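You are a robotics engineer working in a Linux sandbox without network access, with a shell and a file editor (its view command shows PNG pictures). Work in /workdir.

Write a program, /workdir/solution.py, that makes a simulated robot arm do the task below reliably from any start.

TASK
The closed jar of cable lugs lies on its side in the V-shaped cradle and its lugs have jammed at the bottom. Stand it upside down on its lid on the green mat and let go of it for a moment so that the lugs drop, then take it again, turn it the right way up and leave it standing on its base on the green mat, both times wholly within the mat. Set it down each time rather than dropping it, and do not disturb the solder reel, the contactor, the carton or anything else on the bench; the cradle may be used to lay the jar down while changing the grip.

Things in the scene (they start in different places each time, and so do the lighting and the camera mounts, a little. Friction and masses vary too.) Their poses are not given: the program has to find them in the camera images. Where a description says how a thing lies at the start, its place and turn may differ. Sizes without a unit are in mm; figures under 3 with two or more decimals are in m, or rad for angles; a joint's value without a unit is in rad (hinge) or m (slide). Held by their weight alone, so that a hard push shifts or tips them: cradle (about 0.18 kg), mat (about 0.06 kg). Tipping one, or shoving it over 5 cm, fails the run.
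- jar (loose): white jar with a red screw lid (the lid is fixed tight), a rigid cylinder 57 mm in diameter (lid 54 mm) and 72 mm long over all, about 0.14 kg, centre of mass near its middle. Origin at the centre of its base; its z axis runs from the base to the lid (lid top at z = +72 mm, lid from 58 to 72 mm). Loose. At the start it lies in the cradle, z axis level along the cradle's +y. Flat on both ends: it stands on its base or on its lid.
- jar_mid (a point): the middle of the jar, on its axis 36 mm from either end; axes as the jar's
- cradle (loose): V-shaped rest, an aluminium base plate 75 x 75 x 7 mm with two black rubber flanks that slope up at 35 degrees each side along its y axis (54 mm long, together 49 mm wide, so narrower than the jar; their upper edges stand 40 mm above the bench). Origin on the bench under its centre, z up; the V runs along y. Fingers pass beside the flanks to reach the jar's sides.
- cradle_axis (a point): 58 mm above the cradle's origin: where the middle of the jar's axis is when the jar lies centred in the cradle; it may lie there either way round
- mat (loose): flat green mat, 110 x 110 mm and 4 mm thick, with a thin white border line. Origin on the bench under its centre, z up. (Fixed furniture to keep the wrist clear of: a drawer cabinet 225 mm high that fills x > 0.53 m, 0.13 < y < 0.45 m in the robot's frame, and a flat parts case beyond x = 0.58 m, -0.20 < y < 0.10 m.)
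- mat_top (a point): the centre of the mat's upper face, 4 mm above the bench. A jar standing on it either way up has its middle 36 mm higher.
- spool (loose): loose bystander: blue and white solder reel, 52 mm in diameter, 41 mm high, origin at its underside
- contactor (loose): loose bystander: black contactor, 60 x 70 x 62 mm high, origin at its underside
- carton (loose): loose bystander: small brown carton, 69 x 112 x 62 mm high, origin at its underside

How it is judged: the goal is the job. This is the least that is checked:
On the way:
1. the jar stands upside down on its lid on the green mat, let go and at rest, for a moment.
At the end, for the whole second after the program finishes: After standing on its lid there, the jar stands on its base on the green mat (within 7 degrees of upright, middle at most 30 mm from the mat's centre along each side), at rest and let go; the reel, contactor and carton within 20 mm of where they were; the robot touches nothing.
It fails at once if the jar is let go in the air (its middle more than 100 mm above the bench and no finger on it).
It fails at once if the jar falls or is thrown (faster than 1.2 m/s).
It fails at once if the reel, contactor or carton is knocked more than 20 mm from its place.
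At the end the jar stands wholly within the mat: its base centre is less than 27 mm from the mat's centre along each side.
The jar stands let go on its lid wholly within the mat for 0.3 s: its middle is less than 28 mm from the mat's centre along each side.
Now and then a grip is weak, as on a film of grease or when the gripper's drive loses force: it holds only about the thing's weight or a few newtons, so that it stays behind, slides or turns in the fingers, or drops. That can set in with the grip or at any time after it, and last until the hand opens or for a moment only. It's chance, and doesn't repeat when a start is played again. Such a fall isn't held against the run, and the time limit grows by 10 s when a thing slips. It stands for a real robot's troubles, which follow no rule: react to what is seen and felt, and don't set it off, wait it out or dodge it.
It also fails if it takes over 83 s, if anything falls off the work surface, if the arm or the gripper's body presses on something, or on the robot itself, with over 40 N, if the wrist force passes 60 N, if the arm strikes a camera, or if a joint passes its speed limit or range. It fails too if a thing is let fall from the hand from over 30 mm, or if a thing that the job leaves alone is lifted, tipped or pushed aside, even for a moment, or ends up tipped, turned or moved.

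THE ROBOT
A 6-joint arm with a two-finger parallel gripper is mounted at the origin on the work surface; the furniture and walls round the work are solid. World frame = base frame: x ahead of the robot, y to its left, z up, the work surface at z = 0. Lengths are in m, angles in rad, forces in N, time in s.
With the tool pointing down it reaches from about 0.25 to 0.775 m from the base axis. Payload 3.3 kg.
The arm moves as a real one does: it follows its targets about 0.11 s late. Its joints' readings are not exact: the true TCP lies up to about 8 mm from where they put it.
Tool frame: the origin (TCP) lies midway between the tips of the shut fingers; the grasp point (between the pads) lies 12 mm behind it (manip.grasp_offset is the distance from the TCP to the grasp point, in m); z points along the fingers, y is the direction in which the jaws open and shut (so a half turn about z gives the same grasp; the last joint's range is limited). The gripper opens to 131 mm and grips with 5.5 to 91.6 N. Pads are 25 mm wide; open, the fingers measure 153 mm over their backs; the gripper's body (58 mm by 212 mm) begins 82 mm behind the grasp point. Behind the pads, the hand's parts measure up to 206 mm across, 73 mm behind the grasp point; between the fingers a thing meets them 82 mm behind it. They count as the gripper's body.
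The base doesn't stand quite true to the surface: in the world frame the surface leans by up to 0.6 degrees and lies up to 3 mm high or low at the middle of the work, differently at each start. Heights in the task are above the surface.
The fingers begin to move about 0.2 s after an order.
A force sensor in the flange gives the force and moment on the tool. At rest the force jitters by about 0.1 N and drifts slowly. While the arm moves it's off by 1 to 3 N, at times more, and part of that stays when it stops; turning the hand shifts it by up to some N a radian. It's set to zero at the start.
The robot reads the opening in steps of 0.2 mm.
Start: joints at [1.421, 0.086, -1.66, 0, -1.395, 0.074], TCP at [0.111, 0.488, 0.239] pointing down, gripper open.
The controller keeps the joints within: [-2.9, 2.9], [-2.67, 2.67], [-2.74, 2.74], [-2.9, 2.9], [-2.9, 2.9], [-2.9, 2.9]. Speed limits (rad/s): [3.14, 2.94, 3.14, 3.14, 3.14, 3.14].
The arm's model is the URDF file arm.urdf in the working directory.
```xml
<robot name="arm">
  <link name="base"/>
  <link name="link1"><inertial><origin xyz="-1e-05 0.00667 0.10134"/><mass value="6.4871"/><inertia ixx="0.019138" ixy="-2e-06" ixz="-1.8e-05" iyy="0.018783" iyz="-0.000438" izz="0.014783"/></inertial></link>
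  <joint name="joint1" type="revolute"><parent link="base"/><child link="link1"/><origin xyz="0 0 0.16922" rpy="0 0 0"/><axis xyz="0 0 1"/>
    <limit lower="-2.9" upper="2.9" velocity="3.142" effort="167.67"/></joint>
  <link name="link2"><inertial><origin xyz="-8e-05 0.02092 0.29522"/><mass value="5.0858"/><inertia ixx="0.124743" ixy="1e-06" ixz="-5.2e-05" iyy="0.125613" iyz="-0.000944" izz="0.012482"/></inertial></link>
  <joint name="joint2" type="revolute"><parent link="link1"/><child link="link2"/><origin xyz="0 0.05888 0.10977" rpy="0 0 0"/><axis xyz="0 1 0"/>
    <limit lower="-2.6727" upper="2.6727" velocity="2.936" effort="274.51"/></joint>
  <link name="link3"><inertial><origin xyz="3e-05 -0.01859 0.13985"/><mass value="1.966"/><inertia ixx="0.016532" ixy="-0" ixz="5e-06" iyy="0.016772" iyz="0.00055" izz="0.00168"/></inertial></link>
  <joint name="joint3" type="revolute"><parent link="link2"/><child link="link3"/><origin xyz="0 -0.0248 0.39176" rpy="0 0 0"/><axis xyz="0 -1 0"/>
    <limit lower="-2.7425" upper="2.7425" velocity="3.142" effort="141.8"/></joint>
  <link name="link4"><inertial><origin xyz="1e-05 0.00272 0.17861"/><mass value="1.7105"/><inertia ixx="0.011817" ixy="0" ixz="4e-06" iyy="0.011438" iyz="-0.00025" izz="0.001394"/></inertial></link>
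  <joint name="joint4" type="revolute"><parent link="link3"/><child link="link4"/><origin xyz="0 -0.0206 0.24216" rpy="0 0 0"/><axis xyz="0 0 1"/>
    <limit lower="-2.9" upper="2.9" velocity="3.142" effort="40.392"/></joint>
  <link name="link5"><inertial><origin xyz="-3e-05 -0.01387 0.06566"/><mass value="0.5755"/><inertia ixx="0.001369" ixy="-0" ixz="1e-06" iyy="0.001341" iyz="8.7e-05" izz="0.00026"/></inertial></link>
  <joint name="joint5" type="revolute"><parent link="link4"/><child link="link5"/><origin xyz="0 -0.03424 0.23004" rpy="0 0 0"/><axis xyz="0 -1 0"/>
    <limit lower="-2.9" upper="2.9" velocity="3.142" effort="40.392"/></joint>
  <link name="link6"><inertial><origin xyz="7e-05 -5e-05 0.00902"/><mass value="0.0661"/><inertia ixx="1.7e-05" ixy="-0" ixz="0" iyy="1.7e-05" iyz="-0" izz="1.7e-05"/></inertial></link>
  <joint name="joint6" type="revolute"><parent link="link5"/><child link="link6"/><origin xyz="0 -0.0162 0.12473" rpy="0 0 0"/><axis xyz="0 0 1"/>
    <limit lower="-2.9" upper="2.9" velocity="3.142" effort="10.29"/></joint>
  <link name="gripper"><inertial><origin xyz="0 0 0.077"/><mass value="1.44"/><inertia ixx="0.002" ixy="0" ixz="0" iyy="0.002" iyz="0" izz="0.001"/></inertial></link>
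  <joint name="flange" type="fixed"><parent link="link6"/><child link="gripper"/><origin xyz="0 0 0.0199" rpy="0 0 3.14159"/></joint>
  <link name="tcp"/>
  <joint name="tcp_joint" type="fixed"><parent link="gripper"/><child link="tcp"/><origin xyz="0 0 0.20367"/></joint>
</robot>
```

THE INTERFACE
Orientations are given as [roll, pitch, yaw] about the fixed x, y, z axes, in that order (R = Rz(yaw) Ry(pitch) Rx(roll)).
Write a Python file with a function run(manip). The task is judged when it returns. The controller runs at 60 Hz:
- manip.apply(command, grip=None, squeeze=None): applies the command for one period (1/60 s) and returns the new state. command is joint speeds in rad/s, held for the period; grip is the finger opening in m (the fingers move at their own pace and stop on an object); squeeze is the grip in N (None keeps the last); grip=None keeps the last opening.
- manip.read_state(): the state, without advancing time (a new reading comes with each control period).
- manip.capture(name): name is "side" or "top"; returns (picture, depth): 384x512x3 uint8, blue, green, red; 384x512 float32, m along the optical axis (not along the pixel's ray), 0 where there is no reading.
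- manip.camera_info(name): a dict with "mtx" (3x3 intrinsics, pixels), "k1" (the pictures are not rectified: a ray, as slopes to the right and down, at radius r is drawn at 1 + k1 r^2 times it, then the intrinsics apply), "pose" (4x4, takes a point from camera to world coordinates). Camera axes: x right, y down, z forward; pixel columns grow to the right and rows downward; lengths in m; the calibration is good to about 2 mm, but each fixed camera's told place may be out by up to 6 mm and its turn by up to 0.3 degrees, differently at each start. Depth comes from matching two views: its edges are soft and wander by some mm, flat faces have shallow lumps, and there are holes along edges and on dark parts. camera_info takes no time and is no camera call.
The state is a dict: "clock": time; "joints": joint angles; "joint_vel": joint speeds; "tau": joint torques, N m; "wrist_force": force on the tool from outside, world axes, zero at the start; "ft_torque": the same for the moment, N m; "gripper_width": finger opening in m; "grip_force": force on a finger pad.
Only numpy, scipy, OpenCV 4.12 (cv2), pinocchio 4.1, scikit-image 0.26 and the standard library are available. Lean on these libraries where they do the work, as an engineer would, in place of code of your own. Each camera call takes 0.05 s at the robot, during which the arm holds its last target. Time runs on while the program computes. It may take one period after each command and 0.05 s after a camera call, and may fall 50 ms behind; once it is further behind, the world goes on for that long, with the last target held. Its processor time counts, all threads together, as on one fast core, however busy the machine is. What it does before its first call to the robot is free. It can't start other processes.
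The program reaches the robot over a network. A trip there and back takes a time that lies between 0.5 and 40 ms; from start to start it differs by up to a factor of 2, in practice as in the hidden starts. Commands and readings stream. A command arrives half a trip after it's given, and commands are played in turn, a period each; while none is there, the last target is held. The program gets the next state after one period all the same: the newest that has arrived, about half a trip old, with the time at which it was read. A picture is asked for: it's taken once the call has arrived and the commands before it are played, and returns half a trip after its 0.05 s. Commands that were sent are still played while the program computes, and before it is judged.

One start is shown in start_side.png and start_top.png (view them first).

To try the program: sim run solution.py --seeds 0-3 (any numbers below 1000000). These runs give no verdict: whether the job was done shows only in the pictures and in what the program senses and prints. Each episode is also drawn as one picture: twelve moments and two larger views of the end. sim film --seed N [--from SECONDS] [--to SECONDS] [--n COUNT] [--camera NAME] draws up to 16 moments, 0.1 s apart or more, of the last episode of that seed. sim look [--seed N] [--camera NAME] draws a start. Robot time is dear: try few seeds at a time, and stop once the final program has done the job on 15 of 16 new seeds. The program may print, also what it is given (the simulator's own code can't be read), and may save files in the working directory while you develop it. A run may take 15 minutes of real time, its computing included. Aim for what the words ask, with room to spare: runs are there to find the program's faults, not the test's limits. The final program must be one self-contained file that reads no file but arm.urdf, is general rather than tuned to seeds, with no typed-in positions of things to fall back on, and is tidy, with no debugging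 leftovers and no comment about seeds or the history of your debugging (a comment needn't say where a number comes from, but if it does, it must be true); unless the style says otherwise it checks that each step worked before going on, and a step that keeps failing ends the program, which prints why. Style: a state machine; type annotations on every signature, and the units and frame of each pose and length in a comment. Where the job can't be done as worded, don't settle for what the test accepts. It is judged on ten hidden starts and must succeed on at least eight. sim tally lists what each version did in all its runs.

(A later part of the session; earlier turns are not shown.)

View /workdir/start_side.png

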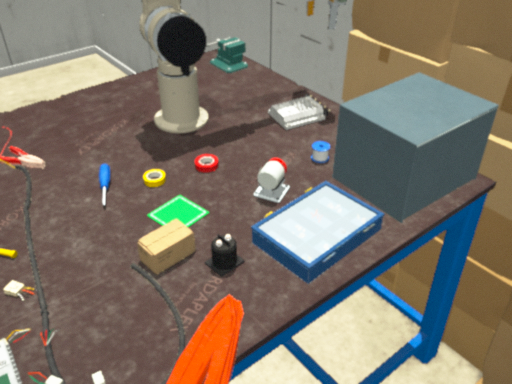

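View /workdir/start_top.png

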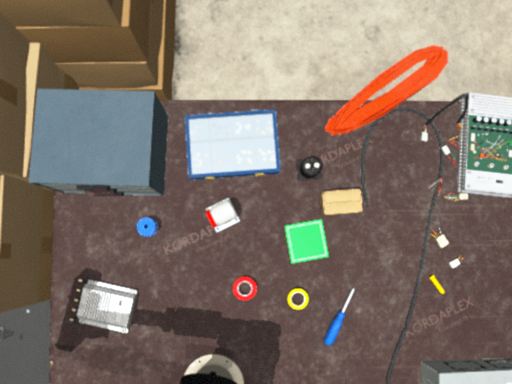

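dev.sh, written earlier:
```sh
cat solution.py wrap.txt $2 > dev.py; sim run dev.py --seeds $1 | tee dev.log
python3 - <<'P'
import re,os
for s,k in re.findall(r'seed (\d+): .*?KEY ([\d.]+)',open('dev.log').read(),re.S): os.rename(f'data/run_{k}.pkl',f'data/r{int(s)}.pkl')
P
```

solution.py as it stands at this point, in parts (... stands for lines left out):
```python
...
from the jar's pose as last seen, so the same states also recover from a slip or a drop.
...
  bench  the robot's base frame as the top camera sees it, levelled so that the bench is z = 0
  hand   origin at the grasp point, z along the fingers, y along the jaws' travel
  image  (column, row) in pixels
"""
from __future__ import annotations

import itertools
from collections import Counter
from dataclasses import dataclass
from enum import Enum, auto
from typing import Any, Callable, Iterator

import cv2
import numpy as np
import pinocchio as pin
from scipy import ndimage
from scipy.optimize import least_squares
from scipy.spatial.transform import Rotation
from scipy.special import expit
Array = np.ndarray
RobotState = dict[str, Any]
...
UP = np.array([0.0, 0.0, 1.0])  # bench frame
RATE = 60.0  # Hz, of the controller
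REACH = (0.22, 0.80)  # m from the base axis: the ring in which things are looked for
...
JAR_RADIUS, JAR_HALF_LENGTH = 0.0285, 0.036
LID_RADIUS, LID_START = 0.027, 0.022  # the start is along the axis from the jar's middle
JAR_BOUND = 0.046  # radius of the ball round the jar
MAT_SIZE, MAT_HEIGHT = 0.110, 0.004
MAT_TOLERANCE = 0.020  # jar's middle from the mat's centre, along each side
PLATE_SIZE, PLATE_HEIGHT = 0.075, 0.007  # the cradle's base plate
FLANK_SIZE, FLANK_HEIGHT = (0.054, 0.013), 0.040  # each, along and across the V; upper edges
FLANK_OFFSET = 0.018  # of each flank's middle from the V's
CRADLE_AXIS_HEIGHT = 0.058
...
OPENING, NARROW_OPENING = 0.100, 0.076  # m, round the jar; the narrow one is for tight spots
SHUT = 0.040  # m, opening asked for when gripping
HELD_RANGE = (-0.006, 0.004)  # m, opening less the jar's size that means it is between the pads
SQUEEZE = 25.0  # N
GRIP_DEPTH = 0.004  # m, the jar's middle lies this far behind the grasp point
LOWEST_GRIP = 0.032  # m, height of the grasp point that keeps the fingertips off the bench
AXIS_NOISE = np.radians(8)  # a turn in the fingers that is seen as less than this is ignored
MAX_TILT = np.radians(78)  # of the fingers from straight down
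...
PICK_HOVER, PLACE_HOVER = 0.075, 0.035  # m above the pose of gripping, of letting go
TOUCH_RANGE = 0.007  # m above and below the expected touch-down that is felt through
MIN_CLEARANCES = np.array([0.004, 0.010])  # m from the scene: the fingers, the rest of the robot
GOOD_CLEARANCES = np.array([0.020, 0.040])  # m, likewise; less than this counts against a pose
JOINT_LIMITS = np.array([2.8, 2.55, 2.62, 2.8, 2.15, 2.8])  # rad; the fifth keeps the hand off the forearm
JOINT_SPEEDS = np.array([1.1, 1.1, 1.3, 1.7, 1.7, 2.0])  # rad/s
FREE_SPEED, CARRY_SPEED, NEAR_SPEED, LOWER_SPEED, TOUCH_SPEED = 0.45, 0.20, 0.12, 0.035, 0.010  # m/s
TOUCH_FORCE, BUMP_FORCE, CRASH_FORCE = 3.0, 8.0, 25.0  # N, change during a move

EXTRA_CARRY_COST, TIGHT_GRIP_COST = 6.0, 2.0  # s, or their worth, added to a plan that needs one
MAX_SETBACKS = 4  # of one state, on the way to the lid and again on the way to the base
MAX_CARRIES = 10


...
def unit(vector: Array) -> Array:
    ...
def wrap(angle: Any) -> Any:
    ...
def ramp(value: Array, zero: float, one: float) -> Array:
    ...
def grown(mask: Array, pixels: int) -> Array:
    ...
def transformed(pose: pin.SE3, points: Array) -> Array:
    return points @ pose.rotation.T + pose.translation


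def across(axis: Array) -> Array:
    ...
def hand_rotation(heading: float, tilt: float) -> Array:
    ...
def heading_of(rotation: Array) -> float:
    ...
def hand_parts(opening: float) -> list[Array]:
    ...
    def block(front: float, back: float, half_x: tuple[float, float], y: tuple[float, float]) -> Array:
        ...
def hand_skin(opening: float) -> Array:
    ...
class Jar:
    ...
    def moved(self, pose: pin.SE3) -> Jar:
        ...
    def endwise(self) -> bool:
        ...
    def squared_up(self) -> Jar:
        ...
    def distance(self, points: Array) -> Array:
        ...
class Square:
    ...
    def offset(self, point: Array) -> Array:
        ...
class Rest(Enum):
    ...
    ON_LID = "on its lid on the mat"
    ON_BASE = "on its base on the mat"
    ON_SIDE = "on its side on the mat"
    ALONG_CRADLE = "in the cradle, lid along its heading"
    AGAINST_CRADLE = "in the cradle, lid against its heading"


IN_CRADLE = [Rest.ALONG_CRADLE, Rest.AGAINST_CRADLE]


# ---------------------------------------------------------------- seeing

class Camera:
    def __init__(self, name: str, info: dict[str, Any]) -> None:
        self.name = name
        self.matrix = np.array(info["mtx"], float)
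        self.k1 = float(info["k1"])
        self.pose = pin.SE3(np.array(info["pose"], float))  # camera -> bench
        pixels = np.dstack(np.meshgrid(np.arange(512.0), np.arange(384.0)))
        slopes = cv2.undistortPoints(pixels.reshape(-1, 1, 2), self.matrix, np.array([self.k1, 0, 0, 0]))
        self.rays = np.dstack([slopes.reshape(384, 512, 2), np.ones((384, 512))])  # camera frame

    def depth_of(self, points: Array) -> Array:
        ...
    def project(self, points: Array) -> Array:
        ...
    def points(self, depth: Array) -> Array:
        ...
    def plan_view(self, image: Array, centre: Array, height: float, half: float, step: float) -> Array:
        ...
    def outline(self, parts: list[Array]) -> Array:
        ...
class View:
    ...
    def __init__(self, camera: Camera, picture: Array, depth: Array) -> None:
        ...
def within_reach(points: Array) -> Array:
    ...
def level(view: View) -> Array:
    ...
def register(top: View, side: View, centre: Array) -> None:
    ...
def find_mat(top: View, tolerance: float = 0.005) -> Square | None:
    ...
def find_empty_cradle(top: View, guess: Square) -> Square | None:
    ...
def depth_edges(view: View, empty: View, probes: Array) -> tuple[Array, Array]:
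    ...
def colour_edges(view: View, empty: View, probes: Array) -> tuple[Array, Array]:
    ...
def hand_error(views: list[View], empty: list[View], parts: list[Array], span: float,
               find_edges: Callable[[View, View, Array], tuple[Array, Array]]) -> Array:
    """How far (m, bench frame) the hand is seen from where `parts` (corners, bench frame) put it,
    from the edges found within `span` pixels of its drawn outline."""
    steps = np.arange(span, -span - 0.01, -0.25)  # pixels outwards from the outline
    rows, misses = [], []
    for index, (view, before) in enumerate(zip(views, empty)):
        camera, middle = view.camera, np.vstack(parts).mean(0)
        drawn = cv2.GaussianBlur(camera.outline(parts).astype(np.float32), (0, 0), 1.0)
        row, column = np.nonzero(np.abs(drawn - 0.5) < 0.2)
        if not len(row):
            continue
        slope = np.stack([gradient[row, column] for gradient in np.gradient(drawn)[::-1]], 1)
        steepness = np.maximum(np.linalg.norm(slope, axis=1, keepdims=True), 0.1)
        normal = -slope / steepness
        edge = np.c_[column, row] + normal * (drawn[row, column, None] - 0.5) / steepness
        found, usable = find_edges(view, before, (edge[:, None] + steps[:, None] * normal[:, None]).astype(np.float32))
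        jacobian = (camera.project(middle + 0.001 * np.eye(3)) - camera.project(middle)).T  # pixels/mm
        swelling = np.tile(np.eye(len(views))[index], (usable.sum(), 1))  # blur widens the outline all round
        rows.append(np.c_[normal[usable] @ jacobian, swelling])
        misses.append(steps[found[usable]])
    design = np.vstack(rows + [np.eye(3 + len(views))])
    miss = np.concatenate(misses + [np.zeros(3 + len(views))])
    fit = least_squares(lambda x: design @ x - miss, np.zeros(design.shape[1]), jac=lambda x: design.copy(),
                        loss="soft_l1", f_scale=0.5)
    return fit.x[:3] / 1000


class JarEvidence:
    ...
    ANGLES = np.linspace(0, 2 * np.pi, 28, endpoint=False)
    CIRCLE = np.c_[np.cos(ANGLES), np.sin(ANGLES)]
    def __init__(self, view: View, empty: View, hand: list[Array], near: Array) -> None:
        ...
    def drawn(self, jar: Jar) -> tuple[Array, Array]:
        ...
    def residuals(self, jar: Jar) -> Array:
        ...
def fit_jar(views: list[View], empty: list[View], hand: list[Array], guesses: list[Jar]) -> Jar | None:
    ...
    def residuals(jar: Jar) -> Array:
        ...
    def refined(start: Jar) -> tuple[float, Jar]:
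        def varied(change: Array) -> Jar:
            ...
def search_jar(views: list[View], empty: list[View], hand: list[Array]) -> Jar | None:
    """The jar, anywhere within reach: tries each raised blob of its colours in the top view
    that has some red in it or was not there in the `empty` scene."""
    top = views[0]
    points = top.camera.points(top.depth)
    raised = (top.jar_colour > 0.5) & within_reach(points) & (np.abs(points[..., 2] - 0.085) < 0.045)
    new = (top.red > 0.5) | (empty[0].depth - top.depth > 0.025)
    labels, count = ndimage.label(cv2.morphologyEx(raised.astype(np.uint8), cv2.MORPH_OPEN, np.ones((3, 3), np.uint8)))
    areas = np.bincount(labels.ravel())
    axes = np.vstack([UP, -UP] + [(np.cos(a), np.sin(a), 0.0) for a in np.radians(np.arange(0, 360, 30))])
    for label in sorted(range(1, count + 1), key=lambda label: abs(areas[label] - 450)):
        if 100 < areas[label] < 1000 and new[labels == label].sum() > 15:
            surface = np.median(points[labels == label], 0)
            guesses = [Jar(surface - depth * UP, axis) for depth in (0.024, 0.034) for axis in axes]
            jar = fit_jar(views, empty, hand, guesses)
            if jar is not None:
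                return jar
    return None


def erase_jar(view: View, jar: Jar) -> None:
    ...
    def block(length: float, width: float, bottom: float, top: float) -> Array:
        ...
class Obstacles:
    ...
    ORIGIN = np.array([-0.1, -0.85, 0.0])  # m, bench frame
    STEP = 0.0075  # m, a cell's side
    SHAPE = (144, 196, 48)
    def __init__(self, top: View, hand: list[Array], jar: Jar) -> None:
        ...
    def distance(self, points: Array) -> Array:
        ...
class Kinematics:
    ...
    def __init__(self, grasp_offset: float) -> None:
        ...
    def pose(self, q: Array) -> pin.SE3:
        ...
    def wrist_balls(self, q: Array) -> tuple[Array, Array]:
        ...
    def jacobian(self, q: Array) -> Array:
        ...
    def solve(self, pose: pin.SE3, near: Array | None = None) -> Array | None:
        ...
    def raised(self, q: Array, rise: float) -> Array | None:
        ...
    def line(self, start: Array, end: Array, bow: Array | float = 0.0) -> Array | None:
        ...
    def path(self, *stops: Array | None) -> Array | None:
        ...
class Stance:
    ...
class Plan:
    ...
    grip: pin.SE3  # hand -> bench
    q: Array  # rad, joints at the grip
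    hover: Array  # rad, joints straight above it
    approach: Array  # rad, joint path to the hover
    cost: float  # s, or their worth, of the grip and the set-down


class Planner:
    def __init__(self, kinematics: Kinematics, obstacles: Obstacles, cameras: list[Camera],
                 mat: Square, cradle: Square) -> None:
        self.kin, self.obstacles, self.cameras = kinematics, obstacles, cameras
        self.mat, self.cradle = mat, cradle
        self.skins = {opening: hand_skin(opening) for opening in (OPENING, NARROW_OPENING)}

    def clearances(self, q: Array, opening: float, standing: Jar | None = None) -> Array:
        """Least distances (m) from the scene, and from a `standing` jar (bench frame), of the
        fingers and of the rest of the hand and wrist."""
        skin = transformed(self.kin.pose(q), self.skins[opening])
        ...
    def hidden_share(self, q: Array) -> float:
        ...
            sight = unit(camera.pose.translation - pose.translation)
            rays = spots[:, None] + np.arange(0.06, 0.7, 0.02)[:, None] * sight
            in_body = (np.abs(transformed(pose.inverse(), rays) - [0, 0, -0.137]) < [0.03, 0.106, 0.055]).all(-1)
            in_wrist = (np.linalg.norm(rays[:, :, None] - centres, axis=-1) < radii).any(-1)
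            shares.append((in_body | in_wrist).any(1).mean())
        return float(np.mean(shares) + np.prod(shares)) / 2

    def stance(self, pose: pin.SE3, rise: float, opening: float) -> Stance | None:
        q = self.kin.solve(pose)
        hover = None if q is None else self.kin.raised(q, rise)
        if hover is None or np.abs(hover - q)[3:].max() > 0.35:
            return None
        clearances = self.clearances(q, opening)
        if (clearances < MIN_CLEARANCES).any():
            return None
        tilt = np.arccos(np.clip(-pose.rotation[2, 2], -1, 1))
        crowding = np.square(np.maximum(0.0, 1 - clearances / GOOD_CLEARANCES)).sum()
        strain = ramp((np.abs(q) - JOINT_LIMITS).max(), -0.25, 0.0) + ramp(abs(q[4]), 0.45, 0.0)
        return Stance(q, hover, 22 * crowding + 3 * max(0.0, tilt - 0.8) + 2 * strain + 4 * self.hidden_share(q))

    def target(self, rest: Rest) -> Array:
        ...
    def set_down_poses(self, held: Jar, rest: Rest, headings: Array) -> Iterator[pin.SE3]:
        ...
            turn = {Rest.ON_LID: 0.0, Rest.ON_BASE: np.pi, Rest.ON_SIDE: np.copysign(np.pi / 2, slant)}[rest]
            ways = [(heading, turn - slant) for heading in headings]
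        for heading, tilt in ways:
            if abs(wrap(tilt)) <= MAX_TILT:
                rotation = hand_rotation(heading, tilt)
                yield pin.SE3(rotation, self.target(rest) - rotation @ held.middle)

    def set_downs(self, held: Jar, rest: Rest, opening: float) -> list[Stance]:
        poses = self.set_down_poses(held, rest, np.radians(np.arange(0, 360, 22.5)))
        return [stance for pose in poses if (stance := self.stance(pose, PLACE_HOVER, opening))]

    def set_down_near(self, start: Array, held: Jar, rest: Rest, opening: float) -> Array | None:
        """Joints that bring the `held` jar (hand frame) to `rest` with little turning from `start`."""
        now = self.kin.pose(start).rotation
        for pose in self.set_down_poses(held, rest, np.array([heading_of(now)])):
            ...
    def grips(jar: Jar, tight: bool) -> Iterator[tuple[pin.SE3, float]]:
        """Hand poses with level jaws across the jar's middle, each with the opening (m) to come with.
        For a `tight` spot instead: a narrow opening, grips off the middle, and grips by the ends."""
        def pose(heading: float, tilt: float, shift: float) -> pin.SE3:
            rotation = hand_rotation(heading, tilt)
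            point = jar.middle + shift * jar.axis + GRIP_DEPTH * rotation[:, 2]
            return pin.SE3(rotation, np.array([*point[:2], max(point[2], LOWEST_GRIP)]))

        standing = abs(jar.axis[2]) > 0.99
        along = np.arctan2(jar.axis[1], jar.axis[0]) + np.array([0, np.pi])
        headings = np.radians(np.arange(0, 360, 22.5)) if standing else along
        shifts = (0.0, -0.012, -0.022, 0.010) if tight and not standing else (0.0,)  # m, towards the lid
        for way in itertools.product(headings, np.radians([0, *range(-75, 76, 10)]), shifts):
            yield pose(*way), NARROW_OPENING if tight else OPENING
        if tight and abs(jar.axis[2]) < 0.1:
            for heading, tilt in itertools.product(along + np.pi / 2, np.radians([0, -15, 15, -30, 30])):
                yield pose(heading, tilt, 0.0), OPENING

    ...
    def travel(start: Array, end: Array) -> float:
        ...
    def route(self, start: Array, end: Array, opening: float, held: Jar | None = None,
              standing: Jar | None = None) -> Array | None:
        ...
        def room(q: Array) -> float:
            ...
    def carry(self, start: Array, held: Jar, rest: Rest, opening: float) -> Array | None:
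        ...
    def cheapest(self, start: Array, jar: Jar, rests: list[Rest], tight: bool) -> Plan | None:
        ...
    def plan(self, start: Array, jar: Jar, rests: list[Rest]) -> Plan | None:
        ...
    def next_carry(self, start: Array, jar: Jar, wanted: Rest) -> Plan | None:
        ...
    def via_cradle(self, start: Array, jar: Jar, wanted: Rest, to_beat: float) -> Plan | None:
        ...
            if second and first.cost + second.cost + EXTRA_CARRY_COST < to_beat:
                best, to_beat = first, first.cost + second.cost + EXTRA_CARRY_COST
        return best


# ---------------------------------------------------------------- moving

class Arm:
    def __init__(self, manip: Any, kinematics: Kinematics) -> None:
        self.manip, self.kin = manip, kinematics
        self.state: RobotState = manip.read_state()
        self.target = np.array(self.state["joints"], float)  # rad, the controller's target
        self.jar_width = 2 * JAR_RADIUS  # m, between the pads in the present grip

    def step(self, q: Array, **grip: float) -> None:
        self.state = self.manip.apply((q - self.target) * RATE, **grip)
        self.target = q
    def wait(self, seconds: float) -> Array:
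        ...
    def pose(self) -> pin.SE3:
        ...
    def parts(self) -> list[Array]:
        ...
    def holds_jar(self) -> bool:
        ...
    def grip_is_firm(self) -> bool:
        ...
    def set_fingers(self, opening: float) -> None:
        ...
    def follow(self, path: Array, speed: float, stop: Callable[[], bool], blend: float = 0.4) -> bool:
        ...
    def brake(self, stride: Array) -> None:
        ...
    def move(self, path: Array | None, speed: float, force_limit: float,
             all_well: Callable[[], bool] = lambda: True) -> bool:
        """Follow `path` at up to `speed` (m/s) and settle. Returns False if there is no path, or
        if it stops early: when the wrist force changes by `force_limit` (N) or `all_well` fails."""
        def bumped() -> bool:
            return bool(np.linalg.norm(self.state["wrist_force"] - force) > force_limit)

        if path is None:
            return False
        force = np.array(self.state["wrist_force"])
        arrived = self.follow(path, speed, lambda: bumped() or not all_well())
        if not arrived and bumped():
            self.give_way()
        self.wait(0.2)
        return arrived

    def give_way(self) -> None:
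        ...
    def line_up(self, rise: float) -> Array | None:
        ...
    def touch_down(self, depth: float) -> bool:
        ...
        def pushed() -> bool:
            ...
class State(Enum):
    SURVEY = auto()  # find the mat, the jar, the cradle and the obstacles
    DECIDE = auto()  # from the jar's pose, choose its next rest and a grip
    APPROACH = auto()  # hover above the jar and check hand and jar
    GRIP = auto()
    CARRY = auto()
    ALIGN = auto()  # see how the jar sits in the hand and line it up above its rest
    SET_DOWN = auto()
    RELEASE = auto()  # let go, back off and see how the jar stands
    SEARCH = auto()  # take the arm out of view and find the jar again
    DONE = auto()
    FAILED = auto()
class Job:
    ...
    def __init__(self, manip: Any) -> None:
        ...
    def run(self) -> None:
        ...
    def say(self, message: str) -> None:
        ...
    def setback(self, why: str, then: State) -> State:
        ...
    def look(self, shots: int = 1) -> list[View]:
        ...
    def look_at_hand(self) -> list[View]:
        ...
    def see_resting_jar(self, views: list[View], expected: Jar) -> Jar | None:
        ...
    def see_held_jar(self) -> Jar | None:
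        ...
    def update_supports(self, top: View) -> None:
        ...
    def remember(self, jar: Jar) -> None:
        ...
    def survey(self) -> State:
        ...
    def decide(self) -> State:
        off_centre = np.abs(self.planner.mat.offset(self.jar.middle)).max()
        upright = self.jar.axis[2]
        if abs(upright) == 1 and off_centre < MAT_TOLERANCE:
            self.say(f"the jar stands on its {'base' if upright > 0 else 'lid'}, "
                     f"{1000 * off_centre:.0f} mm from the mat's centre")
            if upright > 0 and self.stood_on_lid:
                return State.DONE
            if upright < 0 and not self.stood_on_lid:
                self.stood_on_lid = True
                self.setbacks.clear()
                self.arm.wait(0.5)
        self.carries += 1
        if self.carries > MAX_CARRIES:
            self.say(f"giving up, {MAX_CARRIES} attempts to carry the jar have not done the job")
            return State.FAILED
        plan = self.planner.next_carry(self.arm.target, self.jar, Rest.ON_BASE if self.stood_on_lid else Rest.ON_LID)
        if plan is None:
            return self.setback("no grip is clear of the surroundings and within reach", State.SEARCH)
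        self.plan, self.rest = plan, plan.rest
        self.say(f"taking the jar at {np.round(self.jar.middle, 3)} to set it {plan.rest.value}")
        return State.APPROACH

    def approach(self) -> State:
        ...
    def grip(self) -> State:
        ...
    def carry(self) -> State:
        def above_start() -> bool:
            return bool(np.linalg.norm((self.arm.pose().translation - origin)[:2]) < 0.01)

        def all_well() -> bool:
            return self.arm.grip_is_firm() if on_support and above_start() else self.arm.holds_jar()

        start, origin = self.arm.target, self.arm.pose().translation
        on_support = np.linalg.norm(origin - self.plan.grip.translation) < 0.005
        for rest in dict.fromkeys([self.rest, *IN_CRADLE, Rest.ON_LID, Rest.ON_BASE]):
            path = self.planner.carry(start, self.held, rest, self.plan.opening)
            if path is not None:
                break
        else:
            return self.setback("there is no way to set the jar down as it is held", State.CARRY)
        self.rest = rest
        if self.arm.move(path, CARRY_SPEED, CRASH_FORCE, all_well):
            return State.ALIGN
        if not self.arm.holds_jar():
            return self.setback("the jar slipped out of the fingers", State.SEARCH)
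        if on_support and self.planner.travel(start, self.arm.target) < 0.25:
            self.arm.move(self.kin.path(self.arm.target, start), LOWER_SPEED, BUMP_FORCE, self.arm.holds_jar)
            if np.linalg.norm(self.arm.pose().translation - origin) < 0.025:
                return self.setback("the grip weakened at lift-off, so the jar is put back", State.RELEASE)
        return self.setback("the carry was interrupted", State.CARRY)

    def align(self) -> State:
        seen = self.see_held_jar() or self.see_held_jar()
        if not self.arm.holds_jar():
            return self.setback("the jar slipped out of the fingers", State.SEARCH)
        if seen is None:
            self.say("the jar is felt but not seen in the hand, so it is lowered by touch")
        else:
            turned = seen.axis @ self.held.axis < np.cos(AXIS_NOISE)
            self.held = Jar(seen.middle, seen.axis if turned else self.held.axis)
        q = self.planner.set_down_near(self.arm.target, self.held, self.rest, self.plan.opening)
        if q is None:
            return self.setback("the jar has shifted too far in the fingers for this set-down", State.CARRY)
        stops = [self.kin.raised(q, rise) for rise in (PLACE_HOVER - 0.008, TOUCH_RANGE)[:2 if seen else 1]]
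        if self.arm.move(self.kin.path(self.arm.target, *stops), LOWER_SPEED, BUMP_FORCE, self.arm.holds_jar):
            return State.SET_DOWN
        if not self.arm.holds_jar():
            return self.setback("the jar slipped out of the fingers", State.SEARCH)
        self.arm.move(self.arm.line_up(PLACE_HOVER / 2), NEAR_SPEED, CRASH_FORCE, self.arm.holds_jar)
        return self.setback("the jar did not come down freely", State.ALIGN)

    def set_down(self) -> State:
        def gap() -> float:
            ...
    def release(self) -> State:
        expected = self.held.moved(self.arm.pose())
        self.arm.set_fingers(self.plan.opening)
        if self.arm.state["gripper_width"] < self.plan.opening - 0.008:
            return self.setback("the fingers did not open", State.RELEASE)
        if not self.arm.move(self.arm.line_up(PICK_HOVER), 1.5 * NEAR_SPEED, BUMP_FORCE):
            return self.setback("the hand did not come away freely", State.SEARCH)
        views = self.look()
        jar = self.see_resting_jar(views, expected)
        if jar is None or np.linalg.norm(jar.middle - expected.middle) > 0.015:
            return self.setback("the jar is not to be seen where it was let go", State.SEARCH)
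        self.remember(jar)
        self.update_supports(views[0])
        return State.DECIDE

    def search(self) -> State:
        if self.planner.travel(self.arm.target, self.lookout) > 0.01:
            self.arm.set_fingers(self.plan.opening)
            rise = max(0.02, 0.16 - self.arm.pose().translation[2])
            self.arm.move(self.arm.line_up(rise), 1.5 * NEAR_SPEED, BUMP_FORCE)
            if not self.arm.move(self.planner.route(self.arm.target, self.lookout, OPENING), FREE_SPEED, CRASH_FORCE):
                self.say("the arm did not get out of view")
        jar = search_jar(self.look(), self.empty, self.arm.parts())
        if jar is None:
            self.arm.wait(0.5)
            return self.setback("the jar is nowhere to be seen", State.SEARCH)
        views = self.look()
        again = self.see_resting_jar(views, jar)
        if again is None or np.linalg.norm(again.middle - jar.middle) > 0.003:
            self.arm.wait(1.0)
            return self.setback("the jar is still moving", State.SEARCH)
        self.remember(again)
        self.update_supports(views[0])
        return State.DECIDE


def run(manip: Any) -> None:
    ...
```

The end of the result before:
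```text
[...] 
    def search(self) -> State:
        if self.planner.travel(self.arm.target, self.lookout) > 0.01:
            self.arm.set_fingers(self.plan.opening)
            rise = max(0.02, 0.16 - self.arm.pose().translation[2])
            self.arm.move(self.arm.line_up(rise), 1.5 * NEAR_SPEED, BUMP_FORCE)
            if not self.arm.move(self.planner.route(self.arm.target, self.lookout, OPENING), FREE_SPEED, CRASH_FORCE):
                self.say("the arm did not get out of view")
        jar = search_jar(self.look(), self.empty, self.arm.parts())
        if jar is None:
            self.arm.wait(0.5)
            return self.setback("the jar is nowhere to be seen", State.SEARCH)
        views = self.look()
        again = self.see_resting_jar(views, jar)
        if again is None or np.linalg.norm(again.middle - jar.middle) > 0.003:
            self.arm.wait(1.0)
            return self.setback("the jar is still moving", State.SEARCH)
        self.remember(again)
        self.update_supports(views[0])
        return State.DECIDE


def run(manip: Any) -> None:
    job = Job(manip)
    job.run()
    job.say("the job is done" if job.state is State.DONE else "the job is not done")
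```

```bash
cd /workdir; python3 - <<'E'
exec(open('ed.py').read())
between('''        if it stops early: when''',"        self.wait(0.2)\n        return arrived",'''        if it stops early: when the wrist force jumps by `force_limit` (N) or `all_well` fails."""
        def bumped() -> bool:
            return bool(np.linalg.norm(forces[-1] - forces[0]) > force_limit)

        def stop() -> bool:
            forces.append(np.array(self.state["wrist_force"]))
            return bumped() or not all_well()

        if path is None:
            return False
        forces: deque[Array] = deque(maxlen=round(0.5 * RATE))  # short, as turning the hand shifts the reading
        arrived = self.follow(path, speed, stop)
        if bumped():
            self.give_way()
''')
rep("from collections import Counter","from collections import Counter, deque")
rep("3.0, 8.0, 25.0  # N, change during a move","3.0, 8.0, 20.0  # N, change in the wrist force")
rep('''        stops = [self.kin.raised(q, rise) for rise in (PLACE_HOVER - 0.008, TOUCH_RANGE)[:2 if seen else 1]]
''','''        rises = [PLACE_HOVER - 0.008] if seen is None else [PLACE_HOVER - 0.008, TOUCH_RANGE]  # m
        stops = [self.kin.raised(q, rise) for rise in rises]
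''')
rep('''    def stance(self, pose: pin.SE3, rise: float, opening: float) -> Stance | None:
''','''    def stance(self, pose: pin.SE3, rise: float, opening: float) -> Stance | None:
        """The arm at `pose` (hand -> bench) and `rise` m above it, if that is in reach and clear."""
''')
rep('''    def set_downs(self, held: Jar, rest: Rest, opening: float) -> list[Stance]:
''','''    def set_downs(self, held: Jar, rest: Rest, opening: float) -> list[Stance]:
        """The possible stances that bring the `held` jar (hand frame) to `rest`."""
''')
rep('''class Planner:
''','''class Planner:
    """Chooses grips, set-downs and routes. Poses are hand -> bench, `opening` is the fingers' in m,
    and `q`, `start` and `end` are joint vectors in rad."""

''')
rep('''class Arm:
''','''class Arm:
    """Runs joint paths (rad) and the fingers, and keeps the latest readings."""

''')
rep('''class Camera:
''','''class Camera:
    """A fixed camera's lens and pose."""

''')
rep('''    """The jar, anywhere within reach: tries each raised blob of its colours in the top view
    that has''','''    """The jar (bench frame), anywhere within reach: tries each raised blob of its colours in the top view
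    that has''')
rep('''        design = ''' if False else "    design = np.vstack(rows + [np.eye(3 + len(views))])","    design = np.vstack(rows + [np.eye(3 + len(views))])  # the last rows hold unseen directions at zero")
rep('''        def pose(heading: float, tilt: float, shift: float) -> pin.SE3:
''','''        def pose(heading: float, tilt: float, shift: float) -> pin.SE3:
            """Hand -> bench, `shift` m along the jar from its middle."""
''')
rep('''    return points @ pose.rotation.T''','''    """`points` (m) taken from the frame that `pose` describes into the frame that it is given in."""
    return points @ pose.rotation.T''')
rep("        start, origin = self.arm.target, self.arm.pose().translation\n","        start, origin = self.arm.target, self.arm.pose().translation  # rad; m, bench frame\n")
rep("        expected = self.held.moved(self.arm.pose())\n","        expected = self.held.moved(self.arm.pose())  # bench frame\n")
rep("        off_centre = np.abs(self.planner.mat.offset(self.jar.middle)).max()\n","        off_centre = np.abs(self.planner.mat.offset(self.jar.middle)).max()  # m, along the mat's sides\n")
rep("            rise = max(0.02, 0.16 - self.arm.pose().translation[2])\n","            rise = max(0.02, 0.16 - self.arm.pose().translation[2])  # m, to clear the jar wherever it lies\n")
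save()
E
awk 'length>120' solution.py; echo 'Planner.via_cradle=lambda *a: None' > side.txt; bash dev.sh 15 side.txt | grep -v "grip off\|held \[\|KEY"; bash dev.sh 13,16,17,18 drop.txt | grep -v "grip off\|held \[\|KEY"
```

```text
seed 15: ran (38.75 s, 2.08 s of it while the program computed)
  peaks (forces smoothed over 0.04 s; joint_speed as a share of its limit): {'wrist_N': 10.94, 'joint_speed': 0.58}
  printed:
      1.1 s  DECIDE: taking the jar at [0.466 0.073 0.058] to set it on its lid on the mat
     13.8 s  DECIDE: the jar stands on its lid, 1 mm from the mat's centre
     14.6 s  DECIDE: taking the jar at [ 0.505 -0.39   0.04 ] to set it in the cradle, lid along its heading
     25.7 s  DECIDE: taking the jar at [0.465 0.071 0.056] to set it on its base on the mat
     37.4 s  DECIDE: the jar stands on its base, 1 mm from the mat's centre
     37.4 s  DONE: the job is done
seed 15 drawn, picture: /workdir/pics/film_42_15.png
1 run
seed 13: ran (37.32 s, 2.01 s of it while the program computed)
  peaks (forces smoothed over 0.04 s; joint_speed as a share of its limit): {'wrist_N': 26.58, 'joint_speed': 0.64}
  printed:
      1.1 s  DECIDE: taking the jar at [ 0.452 -0.231  0.057] to set it on its lid on the mat
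          INJECT 1 84 [ 0.469 -0.118  0.108]
      9.5 s  ALIGN: the jar did not come down freely
     14.3 s  DECIDE: the jar stands on its lid, 1 mm from the mat's centre
     15.1 s  DECIDE: taking the jar at [ 0.472 -0.078  0.041] to set it in the cradle, lid against its heading
     25.5 s  DECIDE: taking the jar at [ 0.452 -0.228  0.057] to set it on its base on the mat
     35.9 s  DECIDE: the jar stands on its base, 1 mm from the mat's centre
     35.9 s  DONE: the job is done
seed 16: ran (42.99 s, 1.96 s of it while the program computed)
  peaks (forces smoothed over 0.04 s; joint_speed as a share of its limit): {'wrist_N': 9.63, 'joint_speed': 0.54}
  printed:
      1.0 s  DECIDE: taking the jar at [ 0.377 -0.322  0.057] to set it on its lid on the mat
      6.8 s  CARRY: the grip weakened at lift-off, so the jar is put back
      8.9 s  DECIDE: taking the jar at [ 0.378 -0.32   0.058] to set it on its lid on the mat
     18.8 s  DECIDE: the jar stands on its lid, 2 mm from the mat's centre
     19.6 s  DECIDE: taking the jar at [ 0.504 -0.103  0.042] to set it in the cradle, lid along its heading
          INJECT 3 113 [ 0.412 -0.299  0.103]
     24.9 s  ALIGN: the jar slipped out of the fingers
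     30.1 s  DECIDE: taking the jar at [ 0.377 -0.319  0.058] to set it on its base on the mat
     41.6 s  DECIDE: the jar stands on its base, 2 mm from the mat's centre
     41.6 s  DONE: the job is done
seed 17: ran (60.5 s, 2.81 s of it while the program computed)
  peaks (forces smoothed over 0.04 s; joint_speed as a share of its limit): {'wrist_N': 10.21, 'joint_speed': 0.51}
  printed:
      1.1 s  DECIDE: taking the jar at [0.456 0.026 0.057] to set it on its lid on the mat
     13.0 s  DECIDE: the jar stands on its lid, 2 mm from the mat's centre
     13.8 s  DECIDE: taking the jar at [ 0.38  -0.296  0.041] to set it in the cradle, lid along its heading
     24.0 s  DECIDE: taking the jar at [0.454 0.026 0.056] to set it on its base on the mat
          INJECT 3 45 [ 0.451 -0.004  0.108]
     28.9 s  CARRY: the jar slipped out of the fingers
     33.4 s  DECIDE: taking the jar at [ 0.266 -0.589  0.028] to set it on its base on the mat
     39.7 s  CARRY: the jar slipped out of the fingers
     45.9 s  DECIDE: taking the jar at [ 0.26  -0.589  0.028] to set it on its base on the mat
     59.1 s  DECIDE: the jar stands on its base, 1 mm from the mat's centre
     59.1 s  DONE: the job is done
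seed 18: ran (48.76 s, 2.22 s of it while the program computed)
  peaks (forces smoothed over 0.04 s; joint_speed as a share of its limit): {'wrist_N': 15.31, 'joint_speed': 0.54}
  printed:
      1.1 s  DECIDE: taking the jar at [ 0.521 -0.342  0.057] to set it on its lid on the mat
     13.8 s  DECIDE: the jar stands on its lid, 3 mm from the mat's centre
     14.6 s  DECIDE: taking the jar at [0.441 0.057 0.041] to set it in the cradle, lid against its heading
          INJECT 2 49 [0.444 0.028 0.103]
     18.9 s  CARRY: the jar slipped out of the fingers
     23.3 s  DECIDE: taking the jar at [ 0.458 -0.136  0.027] to set it on its base on the mat
     28.3 s  CARRY: the grip weakened at lift-off, so the jar is put back
     30.4 s  DECIDE: taking the jar at [ 0.458 -0.137  0.028] to set it on its base on the mat
     35.7 s  CARRY: the grip weakened at lift-off, so the jar is put back
     37.8 s  DECIDE: taking the jar at [ 0.458 -0.137  0.028] to set it on its base on the mat
     47.4 s  DECIDE: the jar stands on its base, 0 mm from the mat's centre
     47.4 s  DONE: the job is done
seed 13 drawn, picture: /workdir/pics/film_46_13.png
seed 16 drawn, picture: /workdir/pics/film_46_16.png
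seed 17 drawn, picture: /workdir/pics/film_46_17.png
seed 18 drawn, picture: /workdir/pics/film_46_18.png
4 run
```

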